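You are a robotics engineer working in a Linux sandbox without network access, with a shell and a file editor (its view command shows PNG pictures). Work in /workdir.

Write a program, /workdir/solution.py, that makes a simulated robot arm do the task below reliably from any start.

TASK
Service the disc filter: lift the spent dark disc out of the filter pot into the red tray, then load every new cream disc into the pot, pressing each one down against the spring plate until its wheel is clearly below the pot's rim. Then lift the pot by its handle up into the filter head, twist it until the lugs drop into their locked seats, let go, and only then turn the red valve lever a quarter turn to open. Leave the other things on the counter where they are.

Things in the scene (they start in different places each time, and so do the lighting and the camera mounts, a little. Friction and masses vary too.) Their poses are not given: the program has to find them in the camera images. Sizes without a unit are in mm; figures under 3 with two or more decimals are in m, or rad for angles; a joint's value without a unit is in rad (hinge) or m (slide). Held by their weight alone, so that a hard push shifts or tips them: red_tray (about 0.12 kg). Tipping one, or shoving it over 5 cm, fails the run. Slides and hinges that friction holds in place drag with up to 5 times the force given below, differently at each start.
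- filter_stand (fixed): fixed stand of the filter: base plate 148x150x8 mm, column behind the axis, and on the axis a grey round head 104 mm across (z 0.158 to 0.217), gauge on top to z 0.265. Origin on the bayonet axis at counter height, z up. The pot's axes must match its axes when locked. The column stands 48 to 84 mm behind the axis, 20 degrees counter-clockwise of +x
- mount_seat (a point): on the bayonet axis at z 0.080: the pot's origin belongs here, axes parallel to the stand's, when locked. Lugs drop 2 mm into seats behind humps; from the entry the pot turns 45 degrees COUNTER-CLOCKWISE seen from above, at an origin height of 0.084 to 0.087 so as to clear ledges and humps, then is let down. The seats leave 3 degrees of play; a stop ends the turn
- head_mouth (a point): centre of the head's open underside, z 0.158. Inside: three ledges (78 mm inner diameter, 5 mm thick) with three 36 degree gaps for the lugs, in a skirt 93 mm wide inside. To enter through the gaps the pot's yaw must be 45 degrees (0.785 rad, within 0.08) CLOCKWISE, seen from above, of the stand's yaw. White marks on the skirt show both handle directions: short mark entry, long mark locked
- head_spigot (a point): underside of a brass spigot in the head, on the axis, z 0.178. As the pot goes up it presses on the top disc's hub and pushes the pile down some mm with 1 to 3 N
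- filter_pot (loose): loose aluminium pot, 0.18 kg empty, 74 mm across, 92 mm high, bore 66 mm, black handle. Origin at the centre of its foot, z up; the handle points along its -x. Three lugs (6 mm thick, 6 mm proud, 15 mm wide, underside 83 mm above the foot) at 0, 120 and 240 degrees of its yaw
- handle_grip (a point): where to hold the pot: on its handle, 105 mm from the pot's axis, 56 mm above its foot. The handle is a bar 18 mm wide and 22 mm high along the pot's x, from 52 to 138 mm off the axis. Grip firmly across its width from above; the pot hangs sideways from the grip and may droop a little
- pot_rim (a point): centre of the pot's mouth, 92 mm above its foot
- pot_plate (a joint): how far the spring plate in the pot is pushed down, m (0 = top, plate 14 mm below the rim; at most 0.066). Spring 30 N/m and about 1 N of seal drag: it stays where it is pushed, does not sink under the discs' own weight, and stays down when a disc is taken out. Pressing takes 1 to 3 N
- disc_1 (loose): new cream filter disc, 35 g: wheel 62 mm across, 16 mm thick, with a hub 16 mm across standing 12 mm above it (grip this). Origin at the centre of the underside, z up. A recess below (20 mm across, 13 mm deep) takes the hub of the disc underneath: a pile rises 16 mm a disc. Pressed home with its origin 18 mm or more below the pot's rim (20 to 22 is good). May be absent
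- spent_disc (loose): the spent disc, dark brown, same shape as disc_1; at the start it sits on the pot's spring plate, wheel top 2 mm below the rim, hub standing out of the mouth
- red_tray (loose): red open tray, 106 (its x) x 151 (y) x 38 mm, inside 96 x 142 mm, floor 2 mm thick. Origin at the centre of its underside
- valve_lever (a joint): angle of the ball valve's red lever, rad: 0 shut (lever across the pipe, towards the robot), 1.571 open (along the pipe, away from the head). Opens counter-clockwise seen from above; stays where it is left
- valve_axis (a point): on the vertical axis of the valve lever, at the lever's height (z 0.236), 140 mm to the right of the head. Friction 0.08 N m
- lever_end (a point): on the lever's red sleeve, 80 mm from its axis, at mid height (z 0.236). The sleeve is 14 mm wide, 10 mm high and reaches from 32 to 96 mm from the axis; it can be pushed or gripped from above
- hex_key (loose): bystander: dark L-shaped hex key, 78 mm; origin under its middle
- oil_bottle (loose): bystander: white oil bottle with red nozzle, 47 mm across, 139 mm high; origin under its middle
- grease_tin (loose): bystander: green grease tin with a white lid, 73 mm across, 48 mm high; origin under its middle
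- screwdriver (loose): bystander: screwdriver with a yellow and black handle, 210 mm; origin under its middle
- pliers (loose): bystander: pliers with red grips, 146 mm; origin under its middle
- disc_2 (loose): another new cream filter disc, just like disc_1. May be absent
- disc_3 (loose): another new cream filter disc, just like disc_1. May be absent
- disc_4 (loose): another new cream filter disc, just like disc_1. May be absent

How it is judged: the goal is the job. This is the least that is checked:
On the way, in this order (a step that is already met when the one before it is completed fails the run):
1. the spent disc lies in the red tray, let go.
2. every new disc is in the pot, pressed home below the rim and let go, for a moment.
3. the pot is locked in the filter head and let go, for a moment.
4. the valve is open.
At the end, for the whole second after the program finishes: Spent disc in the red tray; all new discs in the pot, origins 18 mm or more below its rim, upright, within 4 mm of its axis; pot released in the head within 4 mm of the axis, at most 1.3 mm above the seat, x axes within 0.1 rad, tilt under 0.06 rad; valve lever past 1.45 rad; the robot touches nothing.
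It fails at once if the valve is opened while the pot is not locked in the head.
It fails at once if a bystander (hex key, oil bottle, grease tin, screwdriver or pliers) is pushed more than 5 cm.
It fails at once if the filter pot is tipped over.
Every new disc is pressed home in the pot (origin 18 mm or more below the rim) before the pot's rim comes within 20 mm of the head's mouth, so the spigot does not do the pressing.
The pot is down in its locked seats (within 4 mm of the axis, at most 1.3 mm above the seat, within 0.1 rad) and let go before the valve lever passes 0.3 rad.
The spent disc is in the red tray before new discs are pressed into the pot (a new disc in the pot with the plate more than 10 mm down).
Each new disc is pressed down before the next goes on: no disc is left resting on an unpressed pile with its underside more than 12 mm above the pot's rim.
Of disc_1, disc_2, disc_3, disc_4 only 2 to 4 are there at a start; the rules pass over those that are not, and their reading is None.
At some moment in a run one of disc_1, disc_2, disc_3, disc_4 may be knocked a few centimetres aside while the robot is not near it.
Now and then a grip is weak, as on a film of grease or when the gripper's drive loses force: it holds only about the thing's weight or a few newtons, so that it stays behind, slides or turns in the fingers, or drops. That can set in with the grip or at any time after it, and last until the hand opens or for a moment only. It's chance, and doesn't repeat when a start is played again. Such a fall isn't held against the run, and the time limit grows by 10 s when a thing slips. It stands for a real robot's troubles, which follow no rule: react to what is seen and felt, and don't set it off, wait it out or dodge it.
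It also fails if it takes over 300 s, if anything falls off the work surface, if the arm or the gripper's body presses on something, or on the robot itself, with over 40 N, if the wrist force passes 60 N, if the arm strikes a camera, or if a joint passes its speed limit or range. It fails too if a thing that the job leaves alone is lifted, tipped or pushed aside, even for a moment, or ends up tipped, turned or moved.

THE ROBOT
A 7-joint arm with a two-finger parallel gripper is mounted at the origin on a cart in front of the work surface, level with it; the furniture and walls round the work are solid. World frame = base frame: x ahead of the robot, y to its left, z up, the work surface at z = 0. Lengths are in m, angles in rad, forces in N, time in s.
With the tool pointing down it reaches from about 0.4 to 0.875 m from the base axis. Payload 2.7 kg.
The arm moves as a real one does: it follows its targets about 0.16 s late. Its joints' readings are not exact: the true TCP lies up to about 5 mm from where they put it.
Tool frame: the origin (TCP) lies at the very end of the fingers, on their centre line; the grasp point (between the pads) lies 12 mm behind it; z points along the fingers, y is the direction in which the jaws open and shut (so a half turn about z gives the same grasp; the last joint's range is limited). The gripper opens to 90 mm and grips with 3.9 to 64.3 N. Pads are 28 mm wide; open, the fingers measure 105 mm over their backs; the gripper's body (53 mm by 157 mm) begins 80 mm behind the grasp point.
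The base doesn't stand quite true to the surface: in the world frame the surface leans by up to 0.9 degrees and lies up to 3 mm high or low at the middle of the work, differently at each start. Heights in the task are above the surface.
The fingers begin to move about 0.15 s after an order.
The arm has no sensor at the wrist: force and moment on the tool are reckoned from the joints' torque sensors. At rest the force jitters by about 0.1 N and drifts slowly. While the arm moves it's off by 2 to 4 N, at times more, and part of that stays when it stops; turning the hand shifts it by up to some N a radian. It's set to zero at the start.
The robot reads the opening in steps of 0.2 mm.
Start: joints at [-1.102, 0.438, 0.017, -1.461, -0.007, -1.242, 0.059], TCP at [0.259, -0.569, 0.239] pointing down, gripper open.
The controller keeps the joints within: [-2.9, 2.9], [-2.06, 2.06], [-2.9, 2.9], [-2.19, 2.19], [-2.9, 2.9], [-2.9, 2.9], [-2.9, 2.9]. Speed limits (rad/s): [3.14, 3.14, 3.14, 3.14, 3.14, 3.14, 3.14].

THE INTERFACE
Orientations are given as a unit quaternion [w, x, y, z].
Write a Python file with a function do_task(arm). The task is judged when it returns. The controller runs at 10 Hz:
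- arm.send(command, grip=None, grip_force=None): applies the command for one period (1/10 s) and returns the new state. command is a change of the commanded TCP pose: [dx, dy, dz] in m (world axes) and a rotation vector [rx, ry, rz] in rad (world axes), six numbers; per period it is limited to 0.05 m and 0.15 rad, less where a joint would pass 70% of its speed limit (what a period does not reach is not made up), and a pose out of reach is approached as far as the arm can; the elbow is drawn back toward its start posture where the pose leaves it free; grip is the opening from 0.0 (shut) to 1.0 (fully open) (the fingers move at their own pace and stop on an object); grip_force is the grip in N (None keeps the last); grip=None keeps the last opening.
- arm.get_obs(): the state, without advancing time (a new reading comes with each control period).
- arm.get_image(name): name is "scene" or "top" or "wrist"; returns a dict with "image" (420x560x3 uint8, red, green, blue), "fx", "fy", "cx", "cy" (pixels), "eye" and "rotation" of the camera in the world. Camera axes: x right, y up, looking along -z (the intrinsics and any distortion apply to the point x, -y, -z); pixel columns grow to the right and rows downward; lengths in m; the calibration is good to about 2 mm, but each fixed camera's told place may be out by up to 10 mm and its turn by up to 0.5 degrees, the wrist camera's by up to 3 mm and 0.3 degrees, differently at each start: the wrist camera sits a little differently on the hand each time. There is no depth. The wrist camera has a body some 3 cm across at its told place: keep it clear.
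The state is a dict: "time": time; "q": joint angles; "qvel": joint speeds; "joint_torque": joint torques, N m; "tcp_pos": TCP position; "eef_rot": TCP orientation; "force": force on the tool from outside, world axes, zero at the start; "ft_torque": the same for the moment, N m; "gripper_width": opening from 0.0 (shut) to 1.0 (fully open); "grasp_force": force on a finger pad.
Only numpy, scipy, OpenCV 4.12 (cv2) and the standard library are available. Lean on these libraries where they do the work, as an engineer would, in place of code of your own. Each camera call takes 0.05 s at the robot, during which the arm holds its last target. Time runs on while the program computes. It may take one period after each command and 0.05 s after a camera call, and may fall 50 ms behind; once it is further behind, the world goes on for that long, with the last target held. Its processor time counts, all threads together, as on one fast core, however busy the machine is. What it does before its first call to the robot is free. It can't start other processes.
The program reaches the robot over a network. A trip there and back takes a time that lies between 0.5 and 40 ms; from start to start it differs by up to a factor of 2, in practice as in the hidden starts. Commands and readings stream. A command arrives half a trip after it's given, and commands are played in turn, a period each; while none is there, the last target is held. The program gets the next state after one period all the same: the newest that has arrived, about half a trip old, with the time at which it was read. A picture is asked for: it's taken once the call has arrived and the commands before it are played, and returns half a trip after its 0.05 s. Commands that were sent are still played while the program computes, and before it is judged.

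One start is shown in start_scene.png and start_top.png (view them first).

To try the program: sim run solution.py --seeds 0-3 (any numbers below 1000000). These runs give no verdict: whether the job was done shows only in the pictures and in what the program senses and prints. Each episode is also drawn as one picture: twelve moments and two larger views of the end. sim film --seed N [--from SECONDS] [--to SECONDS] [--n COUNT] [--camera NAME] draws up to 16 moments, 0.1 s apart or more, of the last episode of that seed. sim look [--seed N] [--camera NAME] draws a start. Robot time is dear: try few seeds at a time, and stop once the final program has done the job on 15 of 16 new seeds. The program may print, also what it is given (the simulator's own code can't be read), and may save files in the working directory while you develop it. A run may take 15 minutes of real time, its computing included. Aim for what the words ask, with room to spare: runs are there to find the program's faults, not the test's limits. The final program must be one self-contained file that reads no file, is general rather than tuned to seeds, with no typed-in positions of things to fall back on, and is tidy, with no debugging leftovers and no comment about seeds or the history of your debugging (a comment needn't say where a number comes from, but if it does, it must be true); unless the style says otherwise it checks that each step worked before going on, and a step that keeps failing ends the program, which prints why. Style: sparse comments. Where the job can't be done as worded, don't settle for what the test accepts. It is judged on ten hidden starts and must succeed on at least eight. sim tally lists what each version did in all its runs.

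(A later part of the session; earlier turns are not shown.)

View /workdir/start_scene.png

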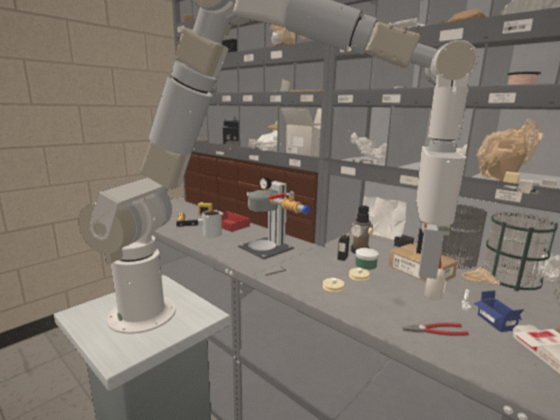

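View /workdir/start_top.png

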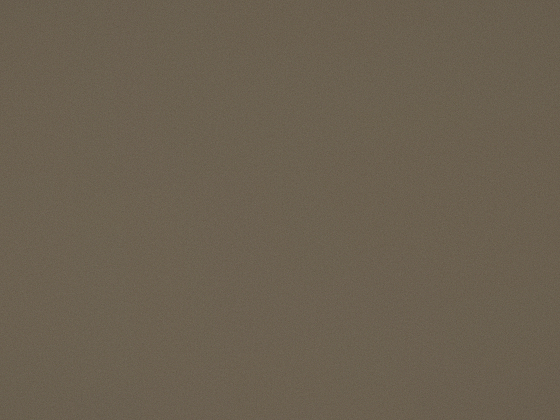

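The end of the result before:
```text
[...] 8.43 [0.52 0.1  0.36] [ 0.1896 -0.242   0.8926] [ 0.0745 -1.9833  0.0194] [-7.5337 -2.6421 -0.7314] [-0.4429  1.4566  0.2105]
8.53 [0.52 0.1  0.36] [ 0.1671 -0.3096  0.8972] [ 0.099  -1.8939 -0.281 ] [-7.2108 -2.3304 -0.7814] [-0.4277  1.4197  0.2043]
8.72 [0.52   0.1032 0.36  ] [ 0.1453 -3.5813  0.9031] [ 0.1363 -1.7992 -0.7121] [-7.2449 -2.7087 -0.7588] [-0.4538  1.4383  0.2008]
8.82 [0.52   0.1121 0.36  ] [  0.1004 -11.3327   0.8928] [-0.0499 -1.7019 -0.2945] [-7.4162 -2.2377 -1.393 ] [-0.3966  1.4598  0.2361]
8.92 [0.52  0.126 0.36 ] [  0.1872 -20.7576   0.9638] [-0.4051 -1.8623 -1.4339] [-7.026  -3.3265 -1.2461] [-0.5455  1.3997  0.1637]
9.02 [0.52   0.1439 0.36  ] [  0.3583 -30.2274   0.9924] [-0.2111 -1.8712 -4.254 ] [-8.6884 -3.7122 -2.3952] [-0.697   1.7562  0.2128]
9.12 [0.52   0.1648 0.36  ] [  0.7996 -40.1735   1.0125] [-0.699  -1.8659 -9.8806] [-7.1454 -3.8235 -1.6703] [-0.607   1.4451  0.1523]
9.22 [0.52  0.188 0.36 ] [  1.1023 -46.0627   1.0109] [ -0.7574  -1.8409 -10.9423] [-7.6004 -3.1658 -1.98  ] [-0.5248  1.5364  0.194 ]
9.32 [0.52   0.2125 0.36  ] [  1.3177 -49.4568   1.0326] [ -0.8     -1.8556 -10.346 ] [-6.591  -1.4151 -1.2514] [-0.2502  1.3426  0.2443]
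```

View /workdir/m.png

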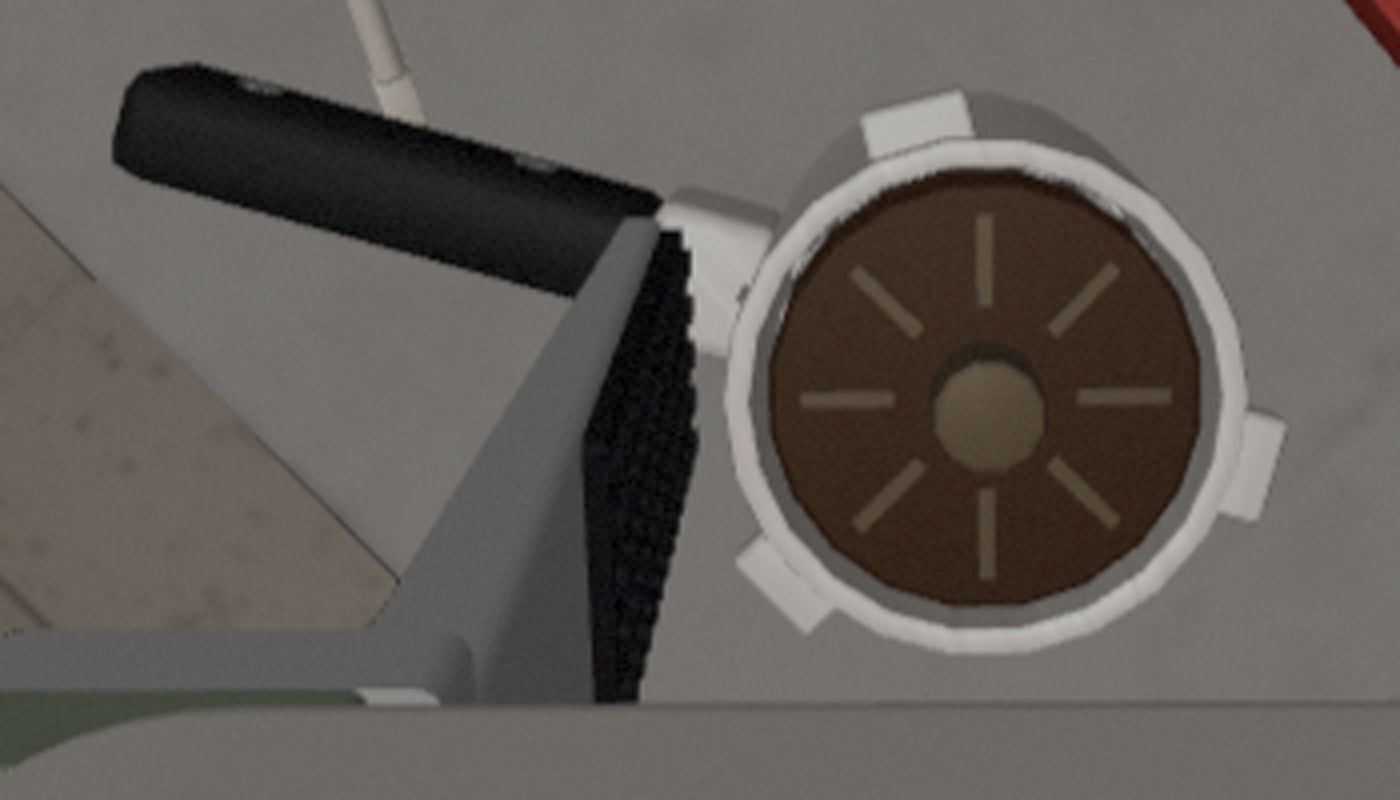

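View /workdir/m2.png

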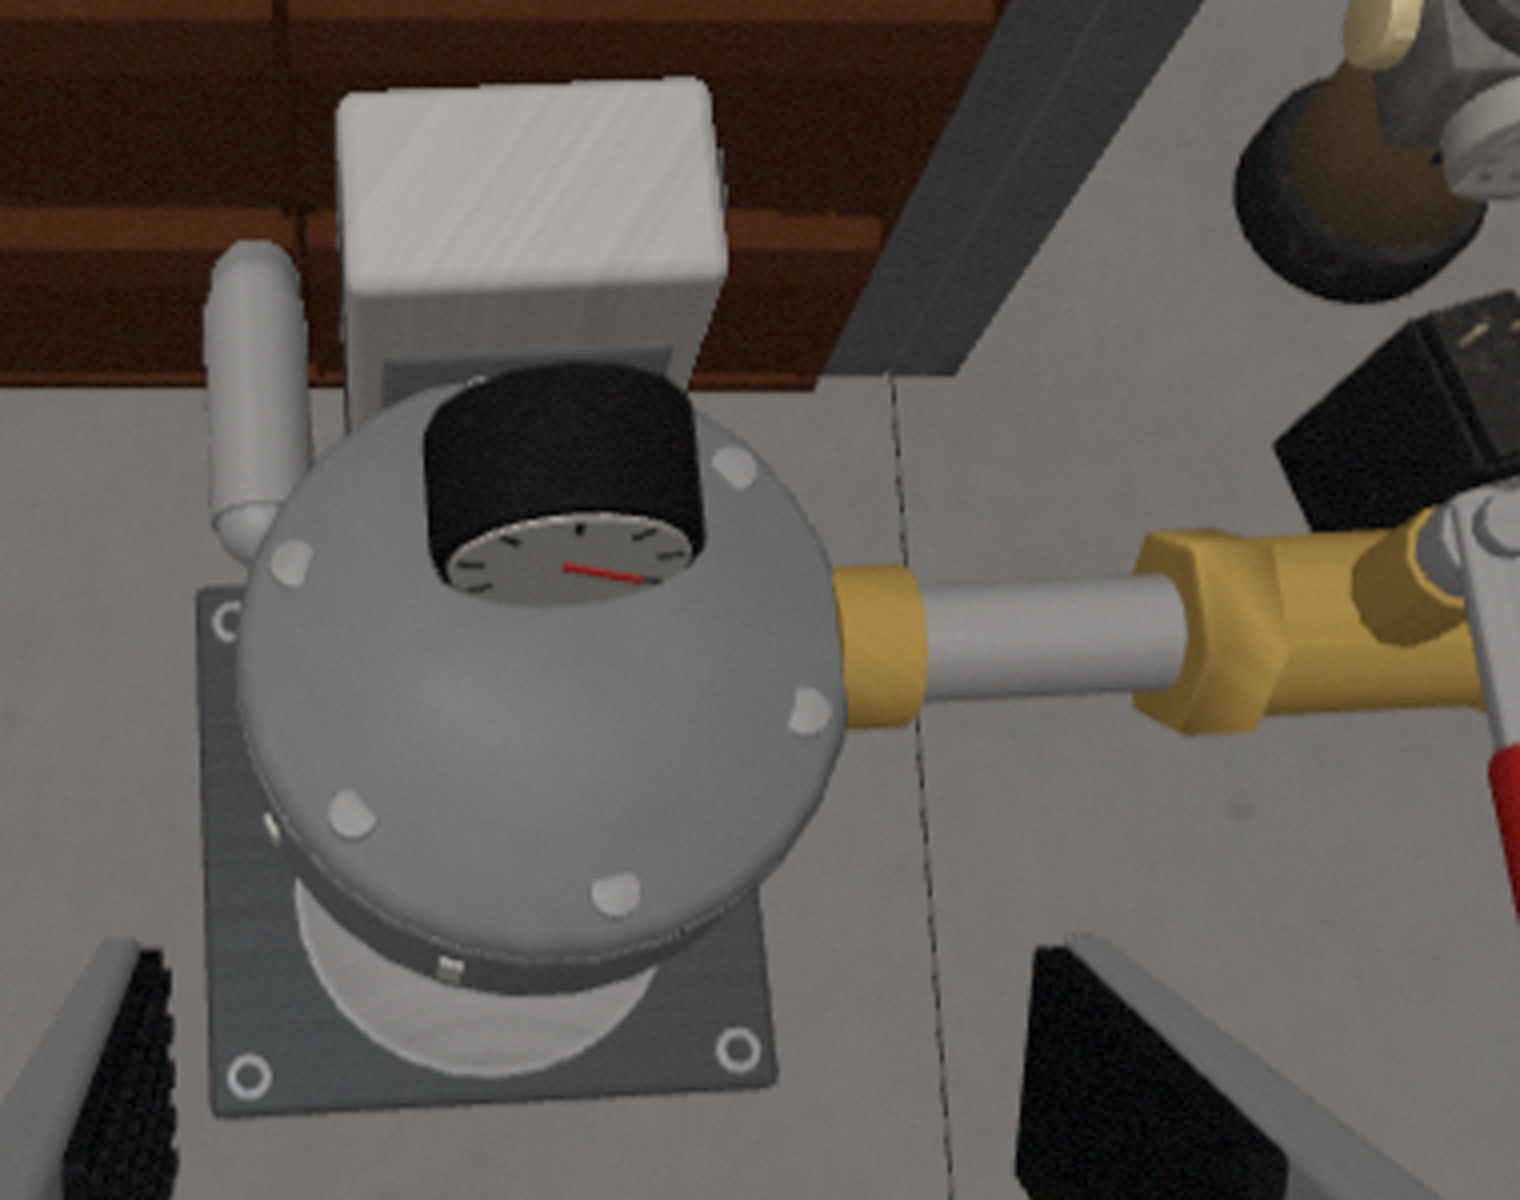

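```bash
cd /workdir; cat > dev/a2.py <<'E'
import sys;sys.path.insert(0,'dev')
from lib import *
l,ims=pickle.load(open('dev/p1.pkl','rb'))
sg=[1,1,1,-1,1,-1,1]
A=[];b=[];e=[]
for _,_,o in l:
    R=np.eye(3);row=[R]
    for i,ax in enumerate('zyzyzyz'):
        R=R@Rot.from_euler(ax,o['q'][i]*sg[i]).as_matrix();row.append(R)
    e.append(Rot.from_matrix(R.T@Q(o['eef_rot'])@np.diag([-1,-1,1])).magnitude())
    A.append(np.hstack(row));b.append(o['tcp_pos'])
print(max(e))
A=np.vstack(A);b=np.concatenate(b)
x=np.linalg.lstsq(A,b,rcond=1e-7)[0];print(x.reshape(-1,3),np.abs(A@x-b).max())
E
python3 dev/a2.py
```

View /workdir/pics/film_2_0.png

```text
5.048058822916212e-16
[[ 0.     -0.      0.1294]
 [ 0.      0.0353  0.1294]
 [ 0.      0.0354  0.2497]
 [-0.     -0.0299  0.2497]
 [ 0.     -0.0299  0.2171]
 [-0.     -0.0219  0.2171]
 [ 0.     -0.0219  0.1658]
 [ 0.      0.      0.1658]] 7.771561172376096e-16
```

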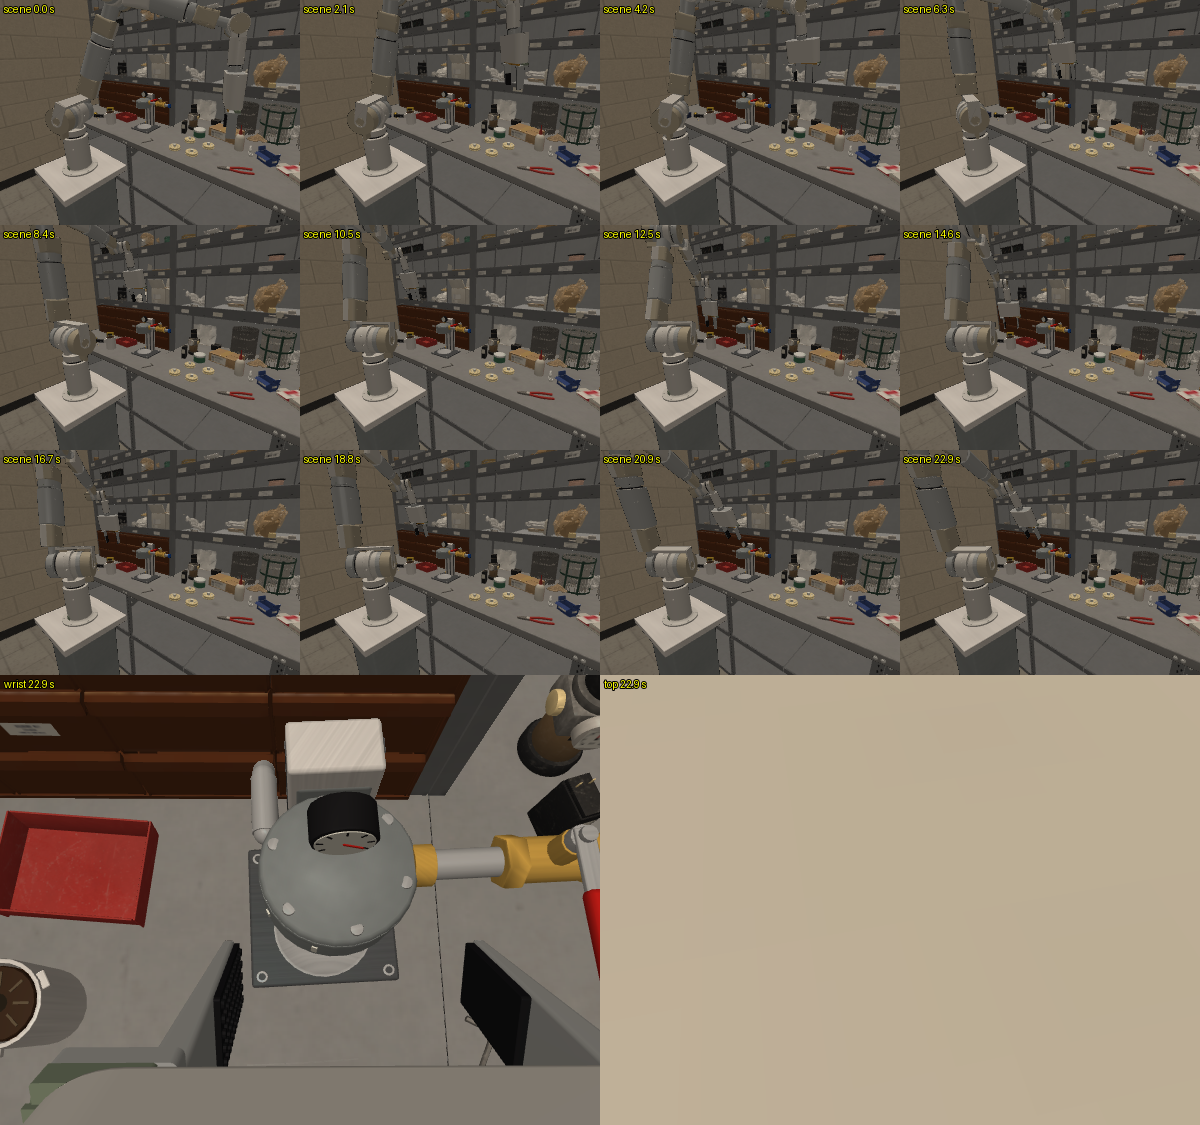

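```bash
cd /workdir; cat >> dev/lib.py <<'E'
class V:
    def __init__(s,im,o=None):
        s.img=im['image'];s.eye=im['eye'];s.R=Q(im['rotation'])@np.diag([1.,-1,-1]);s.f=im['fx'];s.c=np.array([im['cx'],im['cy']]);s.o=o
    def proj(s,P):
        c=(np.asarray(P)-s.eye)@s.R;return c[...,:2]/c[...,2:]*s.f+s.c
    def ray(s,uv): return s.R@np.r_[(np.array(uv)-s.c)/s.f,1]
    def bp(s,uv,z):
        r=s.ray(uv);return s.eye+r*(z-s.eye[2])/r[2]
def tri(obs):
    A=0;b=0
    for v,uv in obs:
        r=v.ray(uv);r/=np.linalg.norm(r);M=np.eye(3)-np.outer(r,r);A=A+M;b=b+M@v.eye
    return np.linalg.solve(A,b)
E
cat > dev/a3.py <<'E'
import sys;sys.path.insert(0,'dev')
from lib import *
l,ims=pickle.load(open('dev/p1.pkl','rb'))
v=[V(*i) for i in ims[1:]]
print('disc',tri([(v[0],(224,218)),(v[1],(424,215))]),v[0].bp((293,324),.028),v[0].bp((323,218),.028),v[1].bp((407,327),.028))
print('pothub',tri([(v[3],(299,320)),(v[4],(331,285)),(v[5],(297,303)),(v[6],(243,267))]))
print('handle end',v[5].bp((82,228),.06))
print('bolt',tri([(v[2],(335,301)),(v[7],(333,247)),(v[8],(334,243))]),tri([(v[2],(282,230)),(v[7],(249,159)),(v[8],(252,161))]))
print('washer',tri([(v[6],(452,225)),(v[7],(241,254)),(v[8],(242,289))]))
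print('col',tri([(v[2],(298,177)),(v[7],(265,87)),(v[8],(267,93))]))
print('valve',tri([(v[1],(227,237)),(v[2],(542,237))]))
print('shelf',v[3].bp((280,110),0),'edge',v[6].bp((280,361),0),'tray',v[3].bp((312,183),0.038))
E
python3 dev/a3.py
```

```text
disc [ 0.5442 -0.2668  0.0291] [ 0.4208 -0.3463  0.028 ] [ 0.5433 -0.3809  0.028 ] [ 0.4157 -0.2476  0.028 ]
pothub [0.4441 0.3502 0.1087]
handle end [0.3726 0.471  0.06  ]
bolt [0.4824 0.0704 0.2125] [0.5362 0.1183 0.2161]
washer [0.4708 0.1389 0.0178]
col [0.5739 0.1079 0.2367]
valve [ 0.5314 -0.063   0.2361]
shelf [0.6736 0.3677 0.    ] edge [0.3206 0.3185 0.    ] tray [0.5824 0.3317 0.038 ]
```

```bash
cd /workdir; cat > dev/p2b.py <<'E'
CAM=np.array([.0758,-.0215,-.1797])
def look(r,T,yaw,tilt,d,ahead=0.0):
    R=tool(yaw,tilt); ax=np.array([-.2532+ahead,0.05,.9674]); ax/=np.linalg.norm(ax)
    p=np.array(T)-R@(CAM+d*ax); return p,R
def do_task(arm):
    r=Rb(arm)
    r.move([0.38,-0.4,0.3],tool(0,0))
    D=np.array([.4157,-.2476,0.02])
    r.wait(1,grip=0.4)
    r.move(D+[0,0,.12]);r.wait(7);r.snap()
    r.move(D+[0,0,.04]);r.wait(7);r.snap()
    r.move(D+[0,0,.006]);r.wait(3)
    f0=None
    for i in range(40):
        r.step(r.p-[0,0,.0006]);o=r.o
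        print(i,r.p[2].round(4),o['tcp_pos'],o['force'],o['ft_torque'])
        if i==4:f0=o['force'][2]
        if i>4 and o['force'][2]-f0>10:break
    for i in range(5):
        r.step();o=r.o;print(i,r.p[2].round(4),o['tcp_pos'],o['force'])
    r.snap()
    r.move([r.p[0],r.p[1],r.o['tcp_pos'][2]+.001])
    for i in range(10):
        r.step(grip=0,grip_force=25);o=r.o;print(o['tcp_pos'],o['force'],o['gripper_width']*90,o['grasp_force'])
    r.snap();p=r.p.copy()
    r.move(p+[0,0,.05]);r.wait(7);r.snap()
    r.move(p+[0,0,.001]);r.wait(4);r.wait(6,grip=1)
    r.move([.42,-.2,.32])
    H=[.528,.077,.17]
    for yaw,tilt,d in ((0,.25,.36),(0,.45,.36),(-.6,.3,.34),(-1.1,.1,.34),(-1.1,.5,.36),(-.35,.1,.33),(.6,.35,.36),(1.2,.4,.36)):
        p,R=look(r,H,yaw,tilt,d);print(p)
        assert p[2]>.285
        r.move(p,R);r.wait(7);r.snap();print(r.o['q'],r.o['tcp_pos']-p)
    r.move([.45,.3,.3],tool(0,0))
    P=[.444,.350,.097]
    for yaw,tilt,d in ((0,0,.26),(1.2,0,.26),(2.4,0,.26),(.5,.4,.26),(.5,-.15,.26),(-1.05,0,.26),(-1.05,.4,.28),(-1.05,0.1,.36)):
        p,R=look(r,P,yaw,tilt,d);print(p)
        assert p[2]>.13
        r.move(p,R);r.wait(7);r.snap();print(r.o['q'],r.o['tcp_pos']-p)
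    pickle.dump((r.log,r.ims),open('/workdir/dev/p2.pkl','wb'))
E
cat dev/lib.py dev/p2b.py > dev/p2.py; time sim run dev/p2.py --seeds 0
cat > dev/mont.py <<'E'
import cv2,pickle,numpy as np,sys
def mont(ims,fn='m.png',n=3):
    ims=list(ims)
    while len(ims)%n: ims.append(ims[0]*0)
    cv2.imwrite(fn,np.vstack([np.hstack(ims[k:k+n]) for k in range(0,len(ims),n)]))
if __name__=='__main__':
    l,ims=pickle.load(open(sys.argv[1],'rb'))
    ims=[i[0]['image'][:,:,::-1] for i in ims]
    mont(ims[int(sys.argv[2]):int(sys.argv[3])],sys.argv[4])
E
python3 dev/mont.py dev/p2.pkl 0 12 m.png;python3 dev/mont.py dev/p2.pkl 12 21 m2.png
```

View /workdir/m.png

View /workdir/m2.png

```text
seed 0: ran (55.35 s)
  peaks (forces smoothed over 0.04 s; joint_speed as a share of its limit): {'wrist_N': 18.84, 'joint_speed': 0.45}
  printed:
    0 0.0254 [ 0.4154 -0.2478  0.0267] [-6.4086 -1.7761 -0.7259] [-0.3328  1.0919  0.2751]
    1 0.0248 [ 0.4154 -0.2478  0.0268] [-6.5159 -1.9229 -0.415 ] [-0.3447  1.1215  0.2755]
    2 0.0242 [ 0.4152 -0.2477  0.0262] [-6.5176 -1.6544 -0.5535] [-0.2858  1.1113  0.2844]
    3 0.0236 [ 0.415  -0.2476  0.0254] [-6.6917 -0.907  -0.6016] [-0.1895  1.1698  0.3068]
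    4 0.023 [ 0.4148 -0.2475  0.0246] [-7.1853 -0.957  -1.285 ] [-0.2203  1.2628  0.3278]
    5 0.0224 [ 0.4146 -0.2474  0.0239] [-7.6768 -0.92   -0.3551] [-0.1787  1.3084  0.3446]
    6 0.0218 [ 0.4145 -0.2473  0.0232] [-7.7853 -1.4626 -0.957 ] [-0.272   1.3489  0.3486]
    7 0.0212 [ 0.4144 -0.2473  0.0226] [-8.0726 -1.0456 -0.4017] [-0.189   1.3744  0.3623]
    8 0.0206 [ 0.4143 -0.2472  0.022 ] [-7.1666 -0.89   -1.3363] [-0.199   1.2241  0.3175]
    9 0.02 [ 0.4144 -0.2473  0.0214] [-7.0176 -1.4275 -0.9442] [-0.3233  1.2252  0.2987]
    10 0.0194 [ 0.4152 -0.2477  0.0212] [-6.4467 -2.5247 -1.6131] [-0.5043  1.1368  0.2744]
    11 0.0188 [ 0.4156 -0.2479  0.0207] [-6.0747 -1.4806 -1.1204] [-0.3096  1.0401  0.2587]
    12 0.0182 [ 0.4157 -0.2479  0.0201] [-5.613  -1.4386 -1.2872] [-0.2885  0.9693  0.2443]
    13 0.0176 [ 0.4157 -0.248   0.0196] [-5.4946 -1.0039 -1.6871] [-0.2427  0.946   0.2377]
    14 0.017 [ 0.4158 -0.248   0.019 ] [-5.288  -1.0867 -1.2447] [-0.2223  0.9068  0.2261]
    15 0.0164 [ 0.4158 -0.248   0.0184] [-5.438  -1.1269 -1.2487] [-0.2449  0.9546  0.2375]
    16 0.0158 [ 0.4158 -0.248   0.018 ] [-6.2245 -0.0757  5.3339] [0.1228 1.1426 0.2572]
    17 0.0152 [ 0.4158 -0.248   0.0179] [-7.2815  0.859  10.2916] [0.4415 1.3641 0.2856]
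    0 0.0152 [ 0.4158 -0.248   0.0179] [-8.4819  1.3689 15.5894]
    1 0.0152 [ 0.4158 -0.248   0.0178] [-8.9363  1.6733 17.174 ]
    2 0.0152 [ 0.4158 -0.248   0.0178] [-8.9275  1.882  17.359 ]
    3 0.0152 [ 0.4158 -0.248   0.0178] [-9.1344  1.8832 17.2789]
    4 0.0152 [ 0.4158 -0.248   0.0178] [-9.0911  1.7956 17.3847]
    [ 0.4162 -0.2483  0.0181] [-6.6486 -1.2482  0.6586] 35.91964285714286 0.6387767178966897
    [ 0.4165 -0.2484  0.0182] [-6.4614 -1.7249 -0.3078] 35.4375 0.0
    [ 0.4166 -0.2485  0.0184] [-6.0739 -1.603  -0.0611] 26.758928571428573 0.0
    [ 0.416  -0.2482  0.0185] [-6.6373 -2.1034 -0.8829] 15.428571428571429 25.149621963500977
    [ 0.4157 -0.248   0.0186] [-6.0364 -2.3064 -1.5415] 15.187500000000002 24.99621408060193
    [ 0.4156 -0.2479  0.0187] [-6.5442 -2.2794 -1.3762] 15.187500000000002 24.995868243277073
    [ 0.4155 -0.2479  0.0188] [-6.5176 -2.7813 -1.3432] 15.187500000000002 24.996031718328595
    [ 0.4155 -0.2479  0.0188] [-6.442  -2.9919 -1.0535] 15.187500000000002 24.99600352719426
    [ 0.4155 -0.2479  0.0189] [-6.6782 -3.0608 -0.7806] 15.187500000000002 24.9960954207927
    [ 0.4155 -0.2479  0.019 ] [-6.8061 -3.159  -1.0042] 15.187500000000002 24.99583315104246
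    [0.5012 0.0735 0.3367]
    [ 0.1459 -0.0126  0.1042 -1.8221 -0.0681 -1.0901  0.274 ] [-0.0004 -0.0003  0.0004]
    [0.4686 0.0735 0.328 ]
    [ 0.2568 -0.1786  0.0527 -2.055  -0.1677 -0.8396  0.3962] [ 0.0006 -0.0004  0.0009]
    [0.4972 0.0926 0.3152]
    [ 0.3398  0.0377  0.0751 -1.8532 -0.2906 -1.105   1.1269] [ 0.0002 -0.0006  0.001 ]
    [0.5218 0.0792 0.3191]
    [ 0.2963  0.1949 -0.0306 -1.6163 -0.097  -1.3113  1.3948] [ 0.0003 -0.0024  0.001 ]
    [0.4944 0.1353 0.3249]
    [ 0.6495  0.1847 -0.0161 -1.7468 -0.5075 -1.332   1.8875] [-0.0001 -0.0002  0.0009]
    [0.5204 0.0744 0.3092]
    [ 0.3158  0.1662 -0.0903 -1.6724 -0.0442 -1.2188  0.5928] [ 0.0001 -0.0017  0.0009]
    [0.4942 0.0496 0.3332]
    [ 0.1825 -0.0223 -0.1387 -1.8333  0.2086 -1.0377 -0.6341] [ 0.0001 -0.0015  0.001 ]
    [0.5126 0.0278 0.3308]
    [-0.0337  0.1303 -0.1153 -1.6758  0.4292 -1.2695 -1.4631] [0.0004 0.0004 0.0011]
    [0.434  0.3415 0.1685]
    [ 0.6835  0.3571  0.0548 -1.7581 -0.0257 -1.0266  0.7478] [ 0.0001 -0.0012  0.0007]
    [0.4483 0.3375 0.1685]
    [ 0.6113  0.3643  0.1181 -1.7454 -0.0492 -1.033  -0.4539] [ 0.0005 -0.0006  0.0009]
    [0.4572 0.3495 0.1685]
    [ 0.5937  0.3861  0.1507 -1.7123 -0.0644 -1.0479 -1.6351] [ 0.0004 -0.0005  0.001 ]
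    [0.4155 0.3247 0.159 ]
    [ 1.1893  0.2356 -0.4369 -2.0929 -0.0237 -0.4474  0.3023] [ 0.0001 -0.0004  0.0009]
    [0.4487 0.3429 0.1692]
    [ 0.8025  0.512  -0.1575 -1.5508  0.1058 -1.2367  0.1171] [ 0.0002 -0.0003 -0.0016]
    [0.4316 0.3545 0.1685]
    [ 0.924   0.4252 -0.2359 -1.6858  0.1096 -1.0441  1.7028] [-0.     -0.0003  0.0009]
    [0.4176 0.3809 0.1787]
    [ 1.1748  0.5291 -0.2501 -1.6094 -0.2594 -1.1993  2.1153] [ 0.0007 -0.0011  0.0017]
    [0.4401 0.3497 0.2658]
    [ 0.9071  0.3447 -0.1585 -1.5575 -0.0456 -1.2671  1.8199] [-0.0003  0.0008  0.0009]
seed 0 drawn, picture: /workdir/pics/film_3_0.png
1 run

real	0m47.547s
user	0m0.029s
sys	0m0.000s
```

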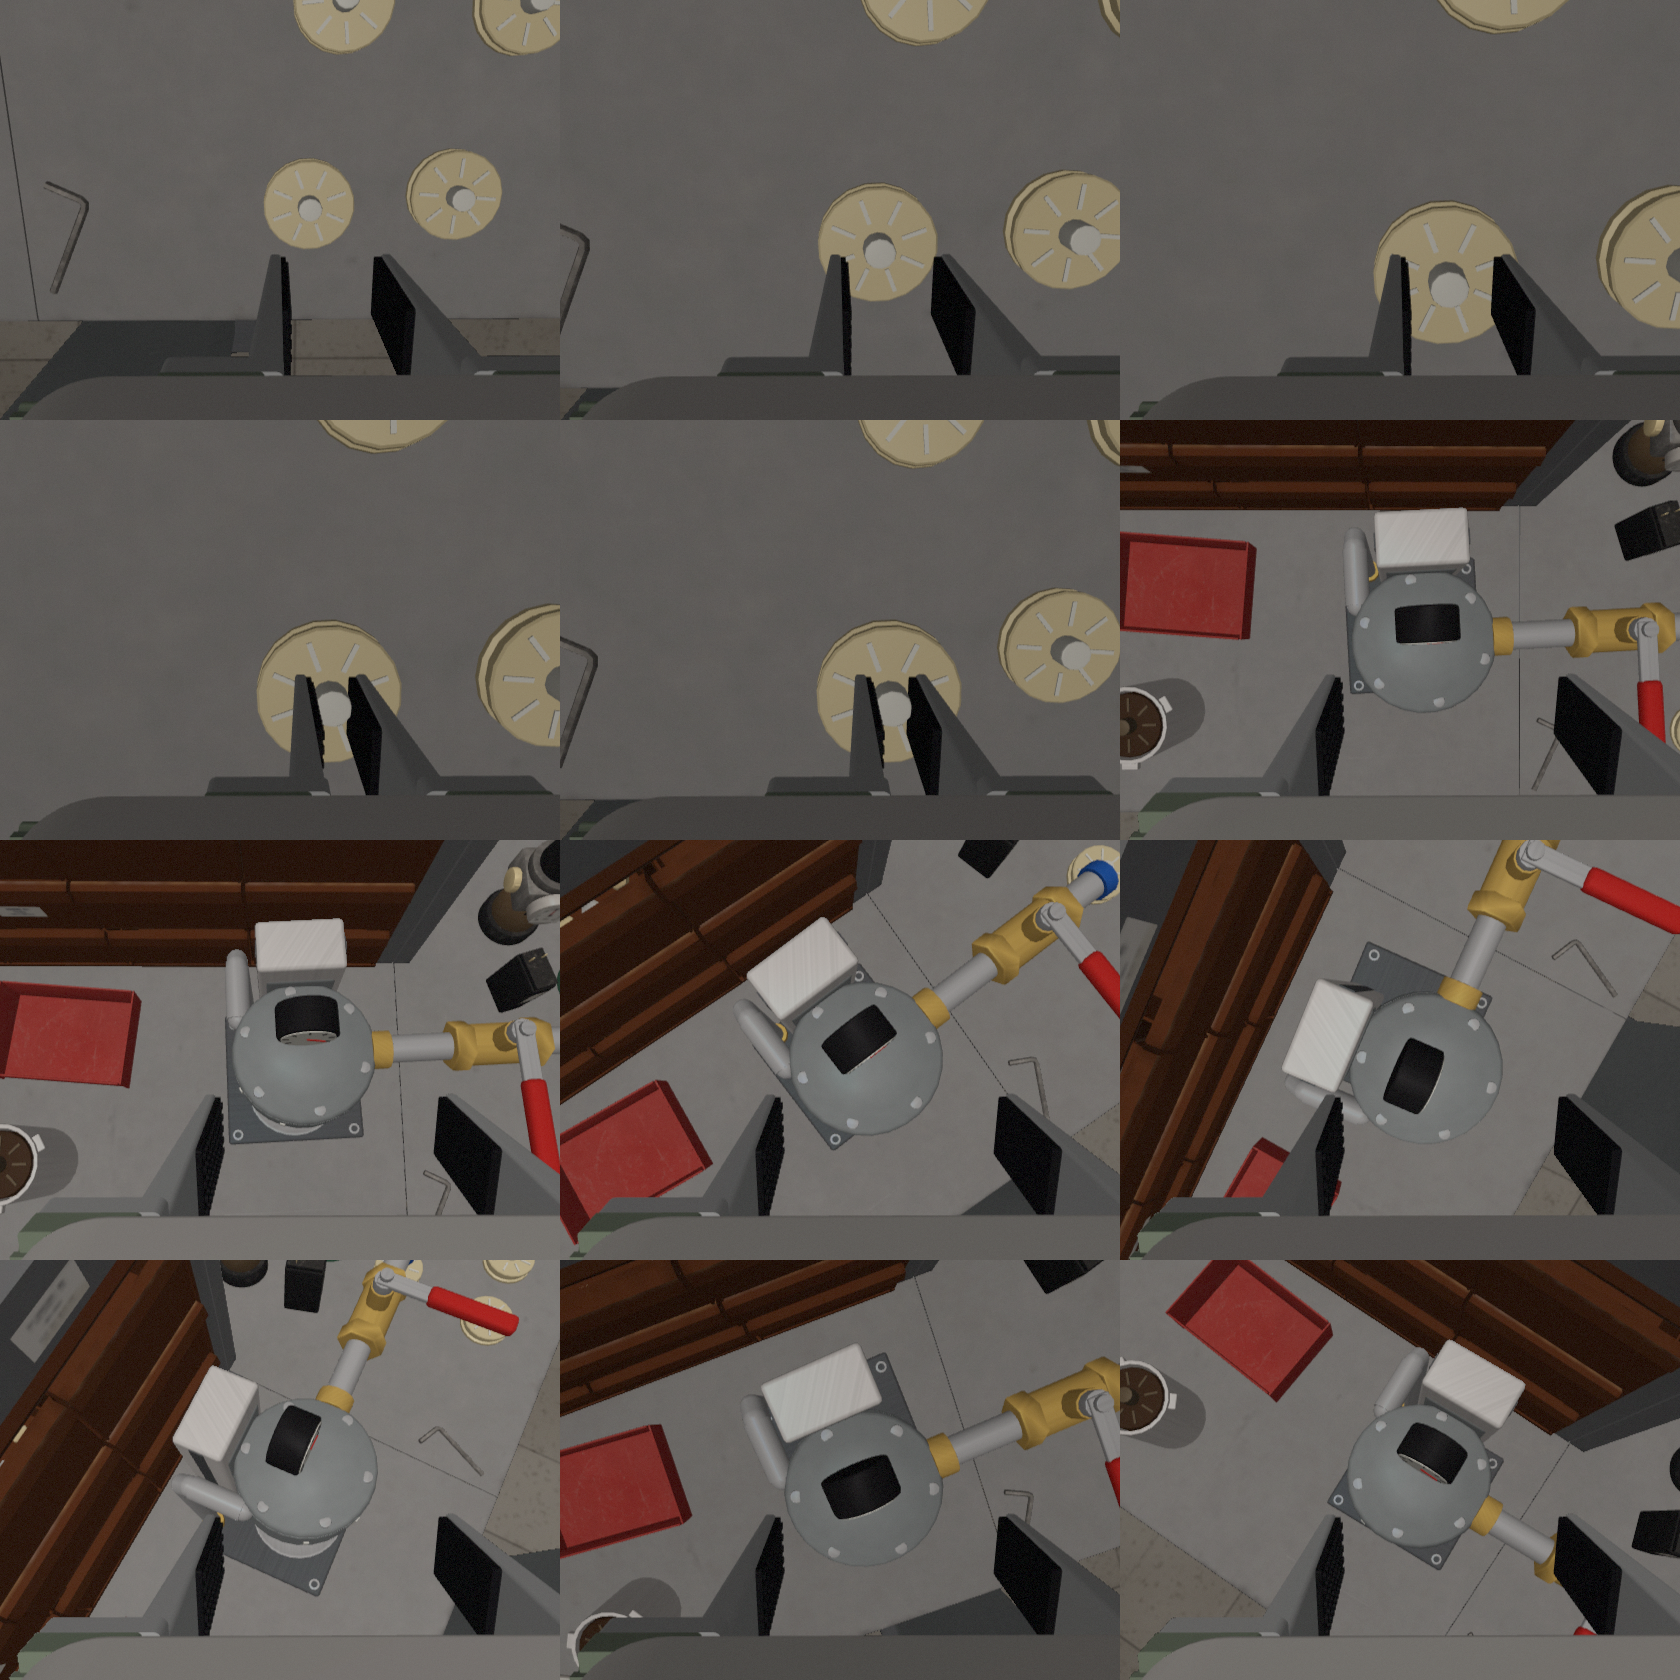

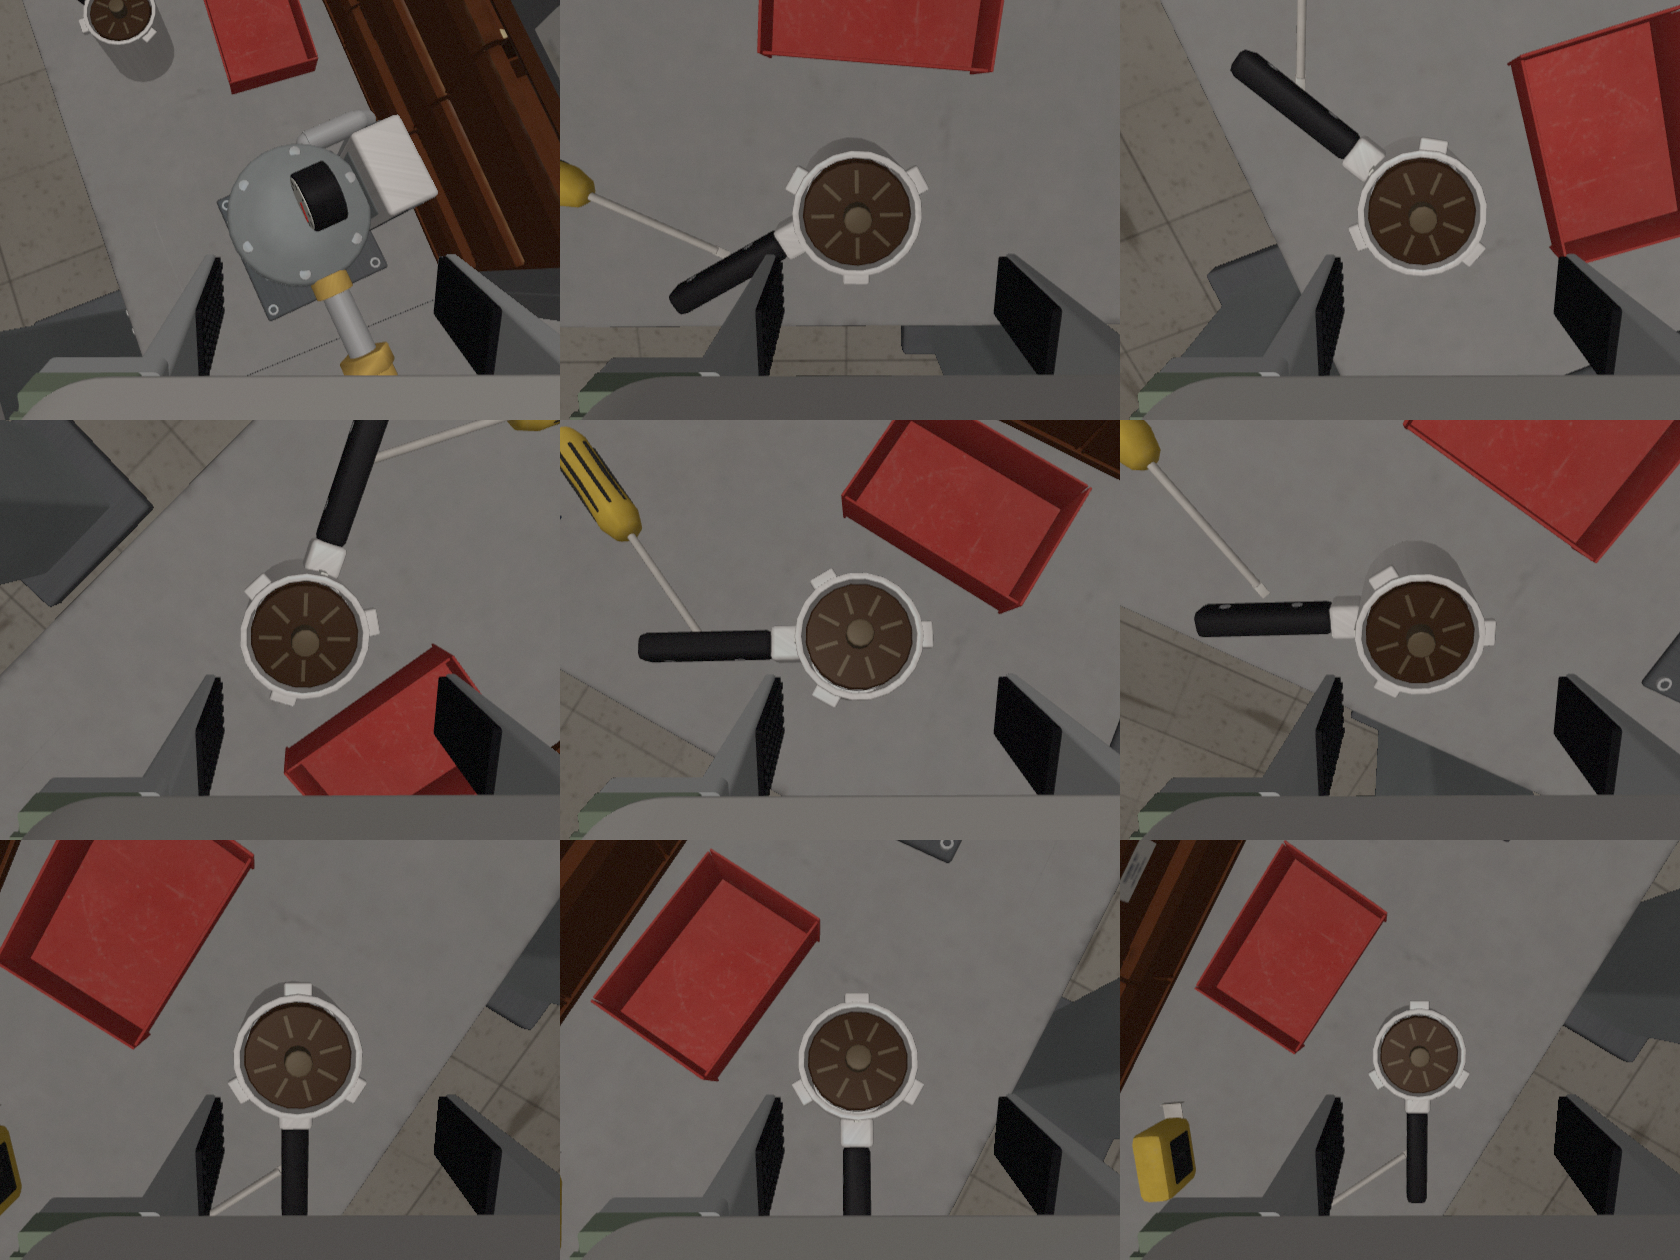

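```bash
cd /workdir; python3 -c "
import cv2,pickle,numpy as np
l,ims=pickle.load(open('dev/p2.pkl','rb'))
I=[i[0]['image'][:,:,::-1] for i in ims]
z=lambda a:cv2.resize(cv2.convertScaleAbs(a,alpha=1.3),None,fx=4,fy=4,interpolation=cv2.INTER_CUBIC)
cv2.imwrite('m.png',np.vstack([np.hstack([z(I[4][180:370,230:430]),z(I[1][150:340,360:560])]),np.hstack([z(I[10][140:330,205:405]),z(I[17][100:290,200:400])])]))"
```

View /workdir/m.png

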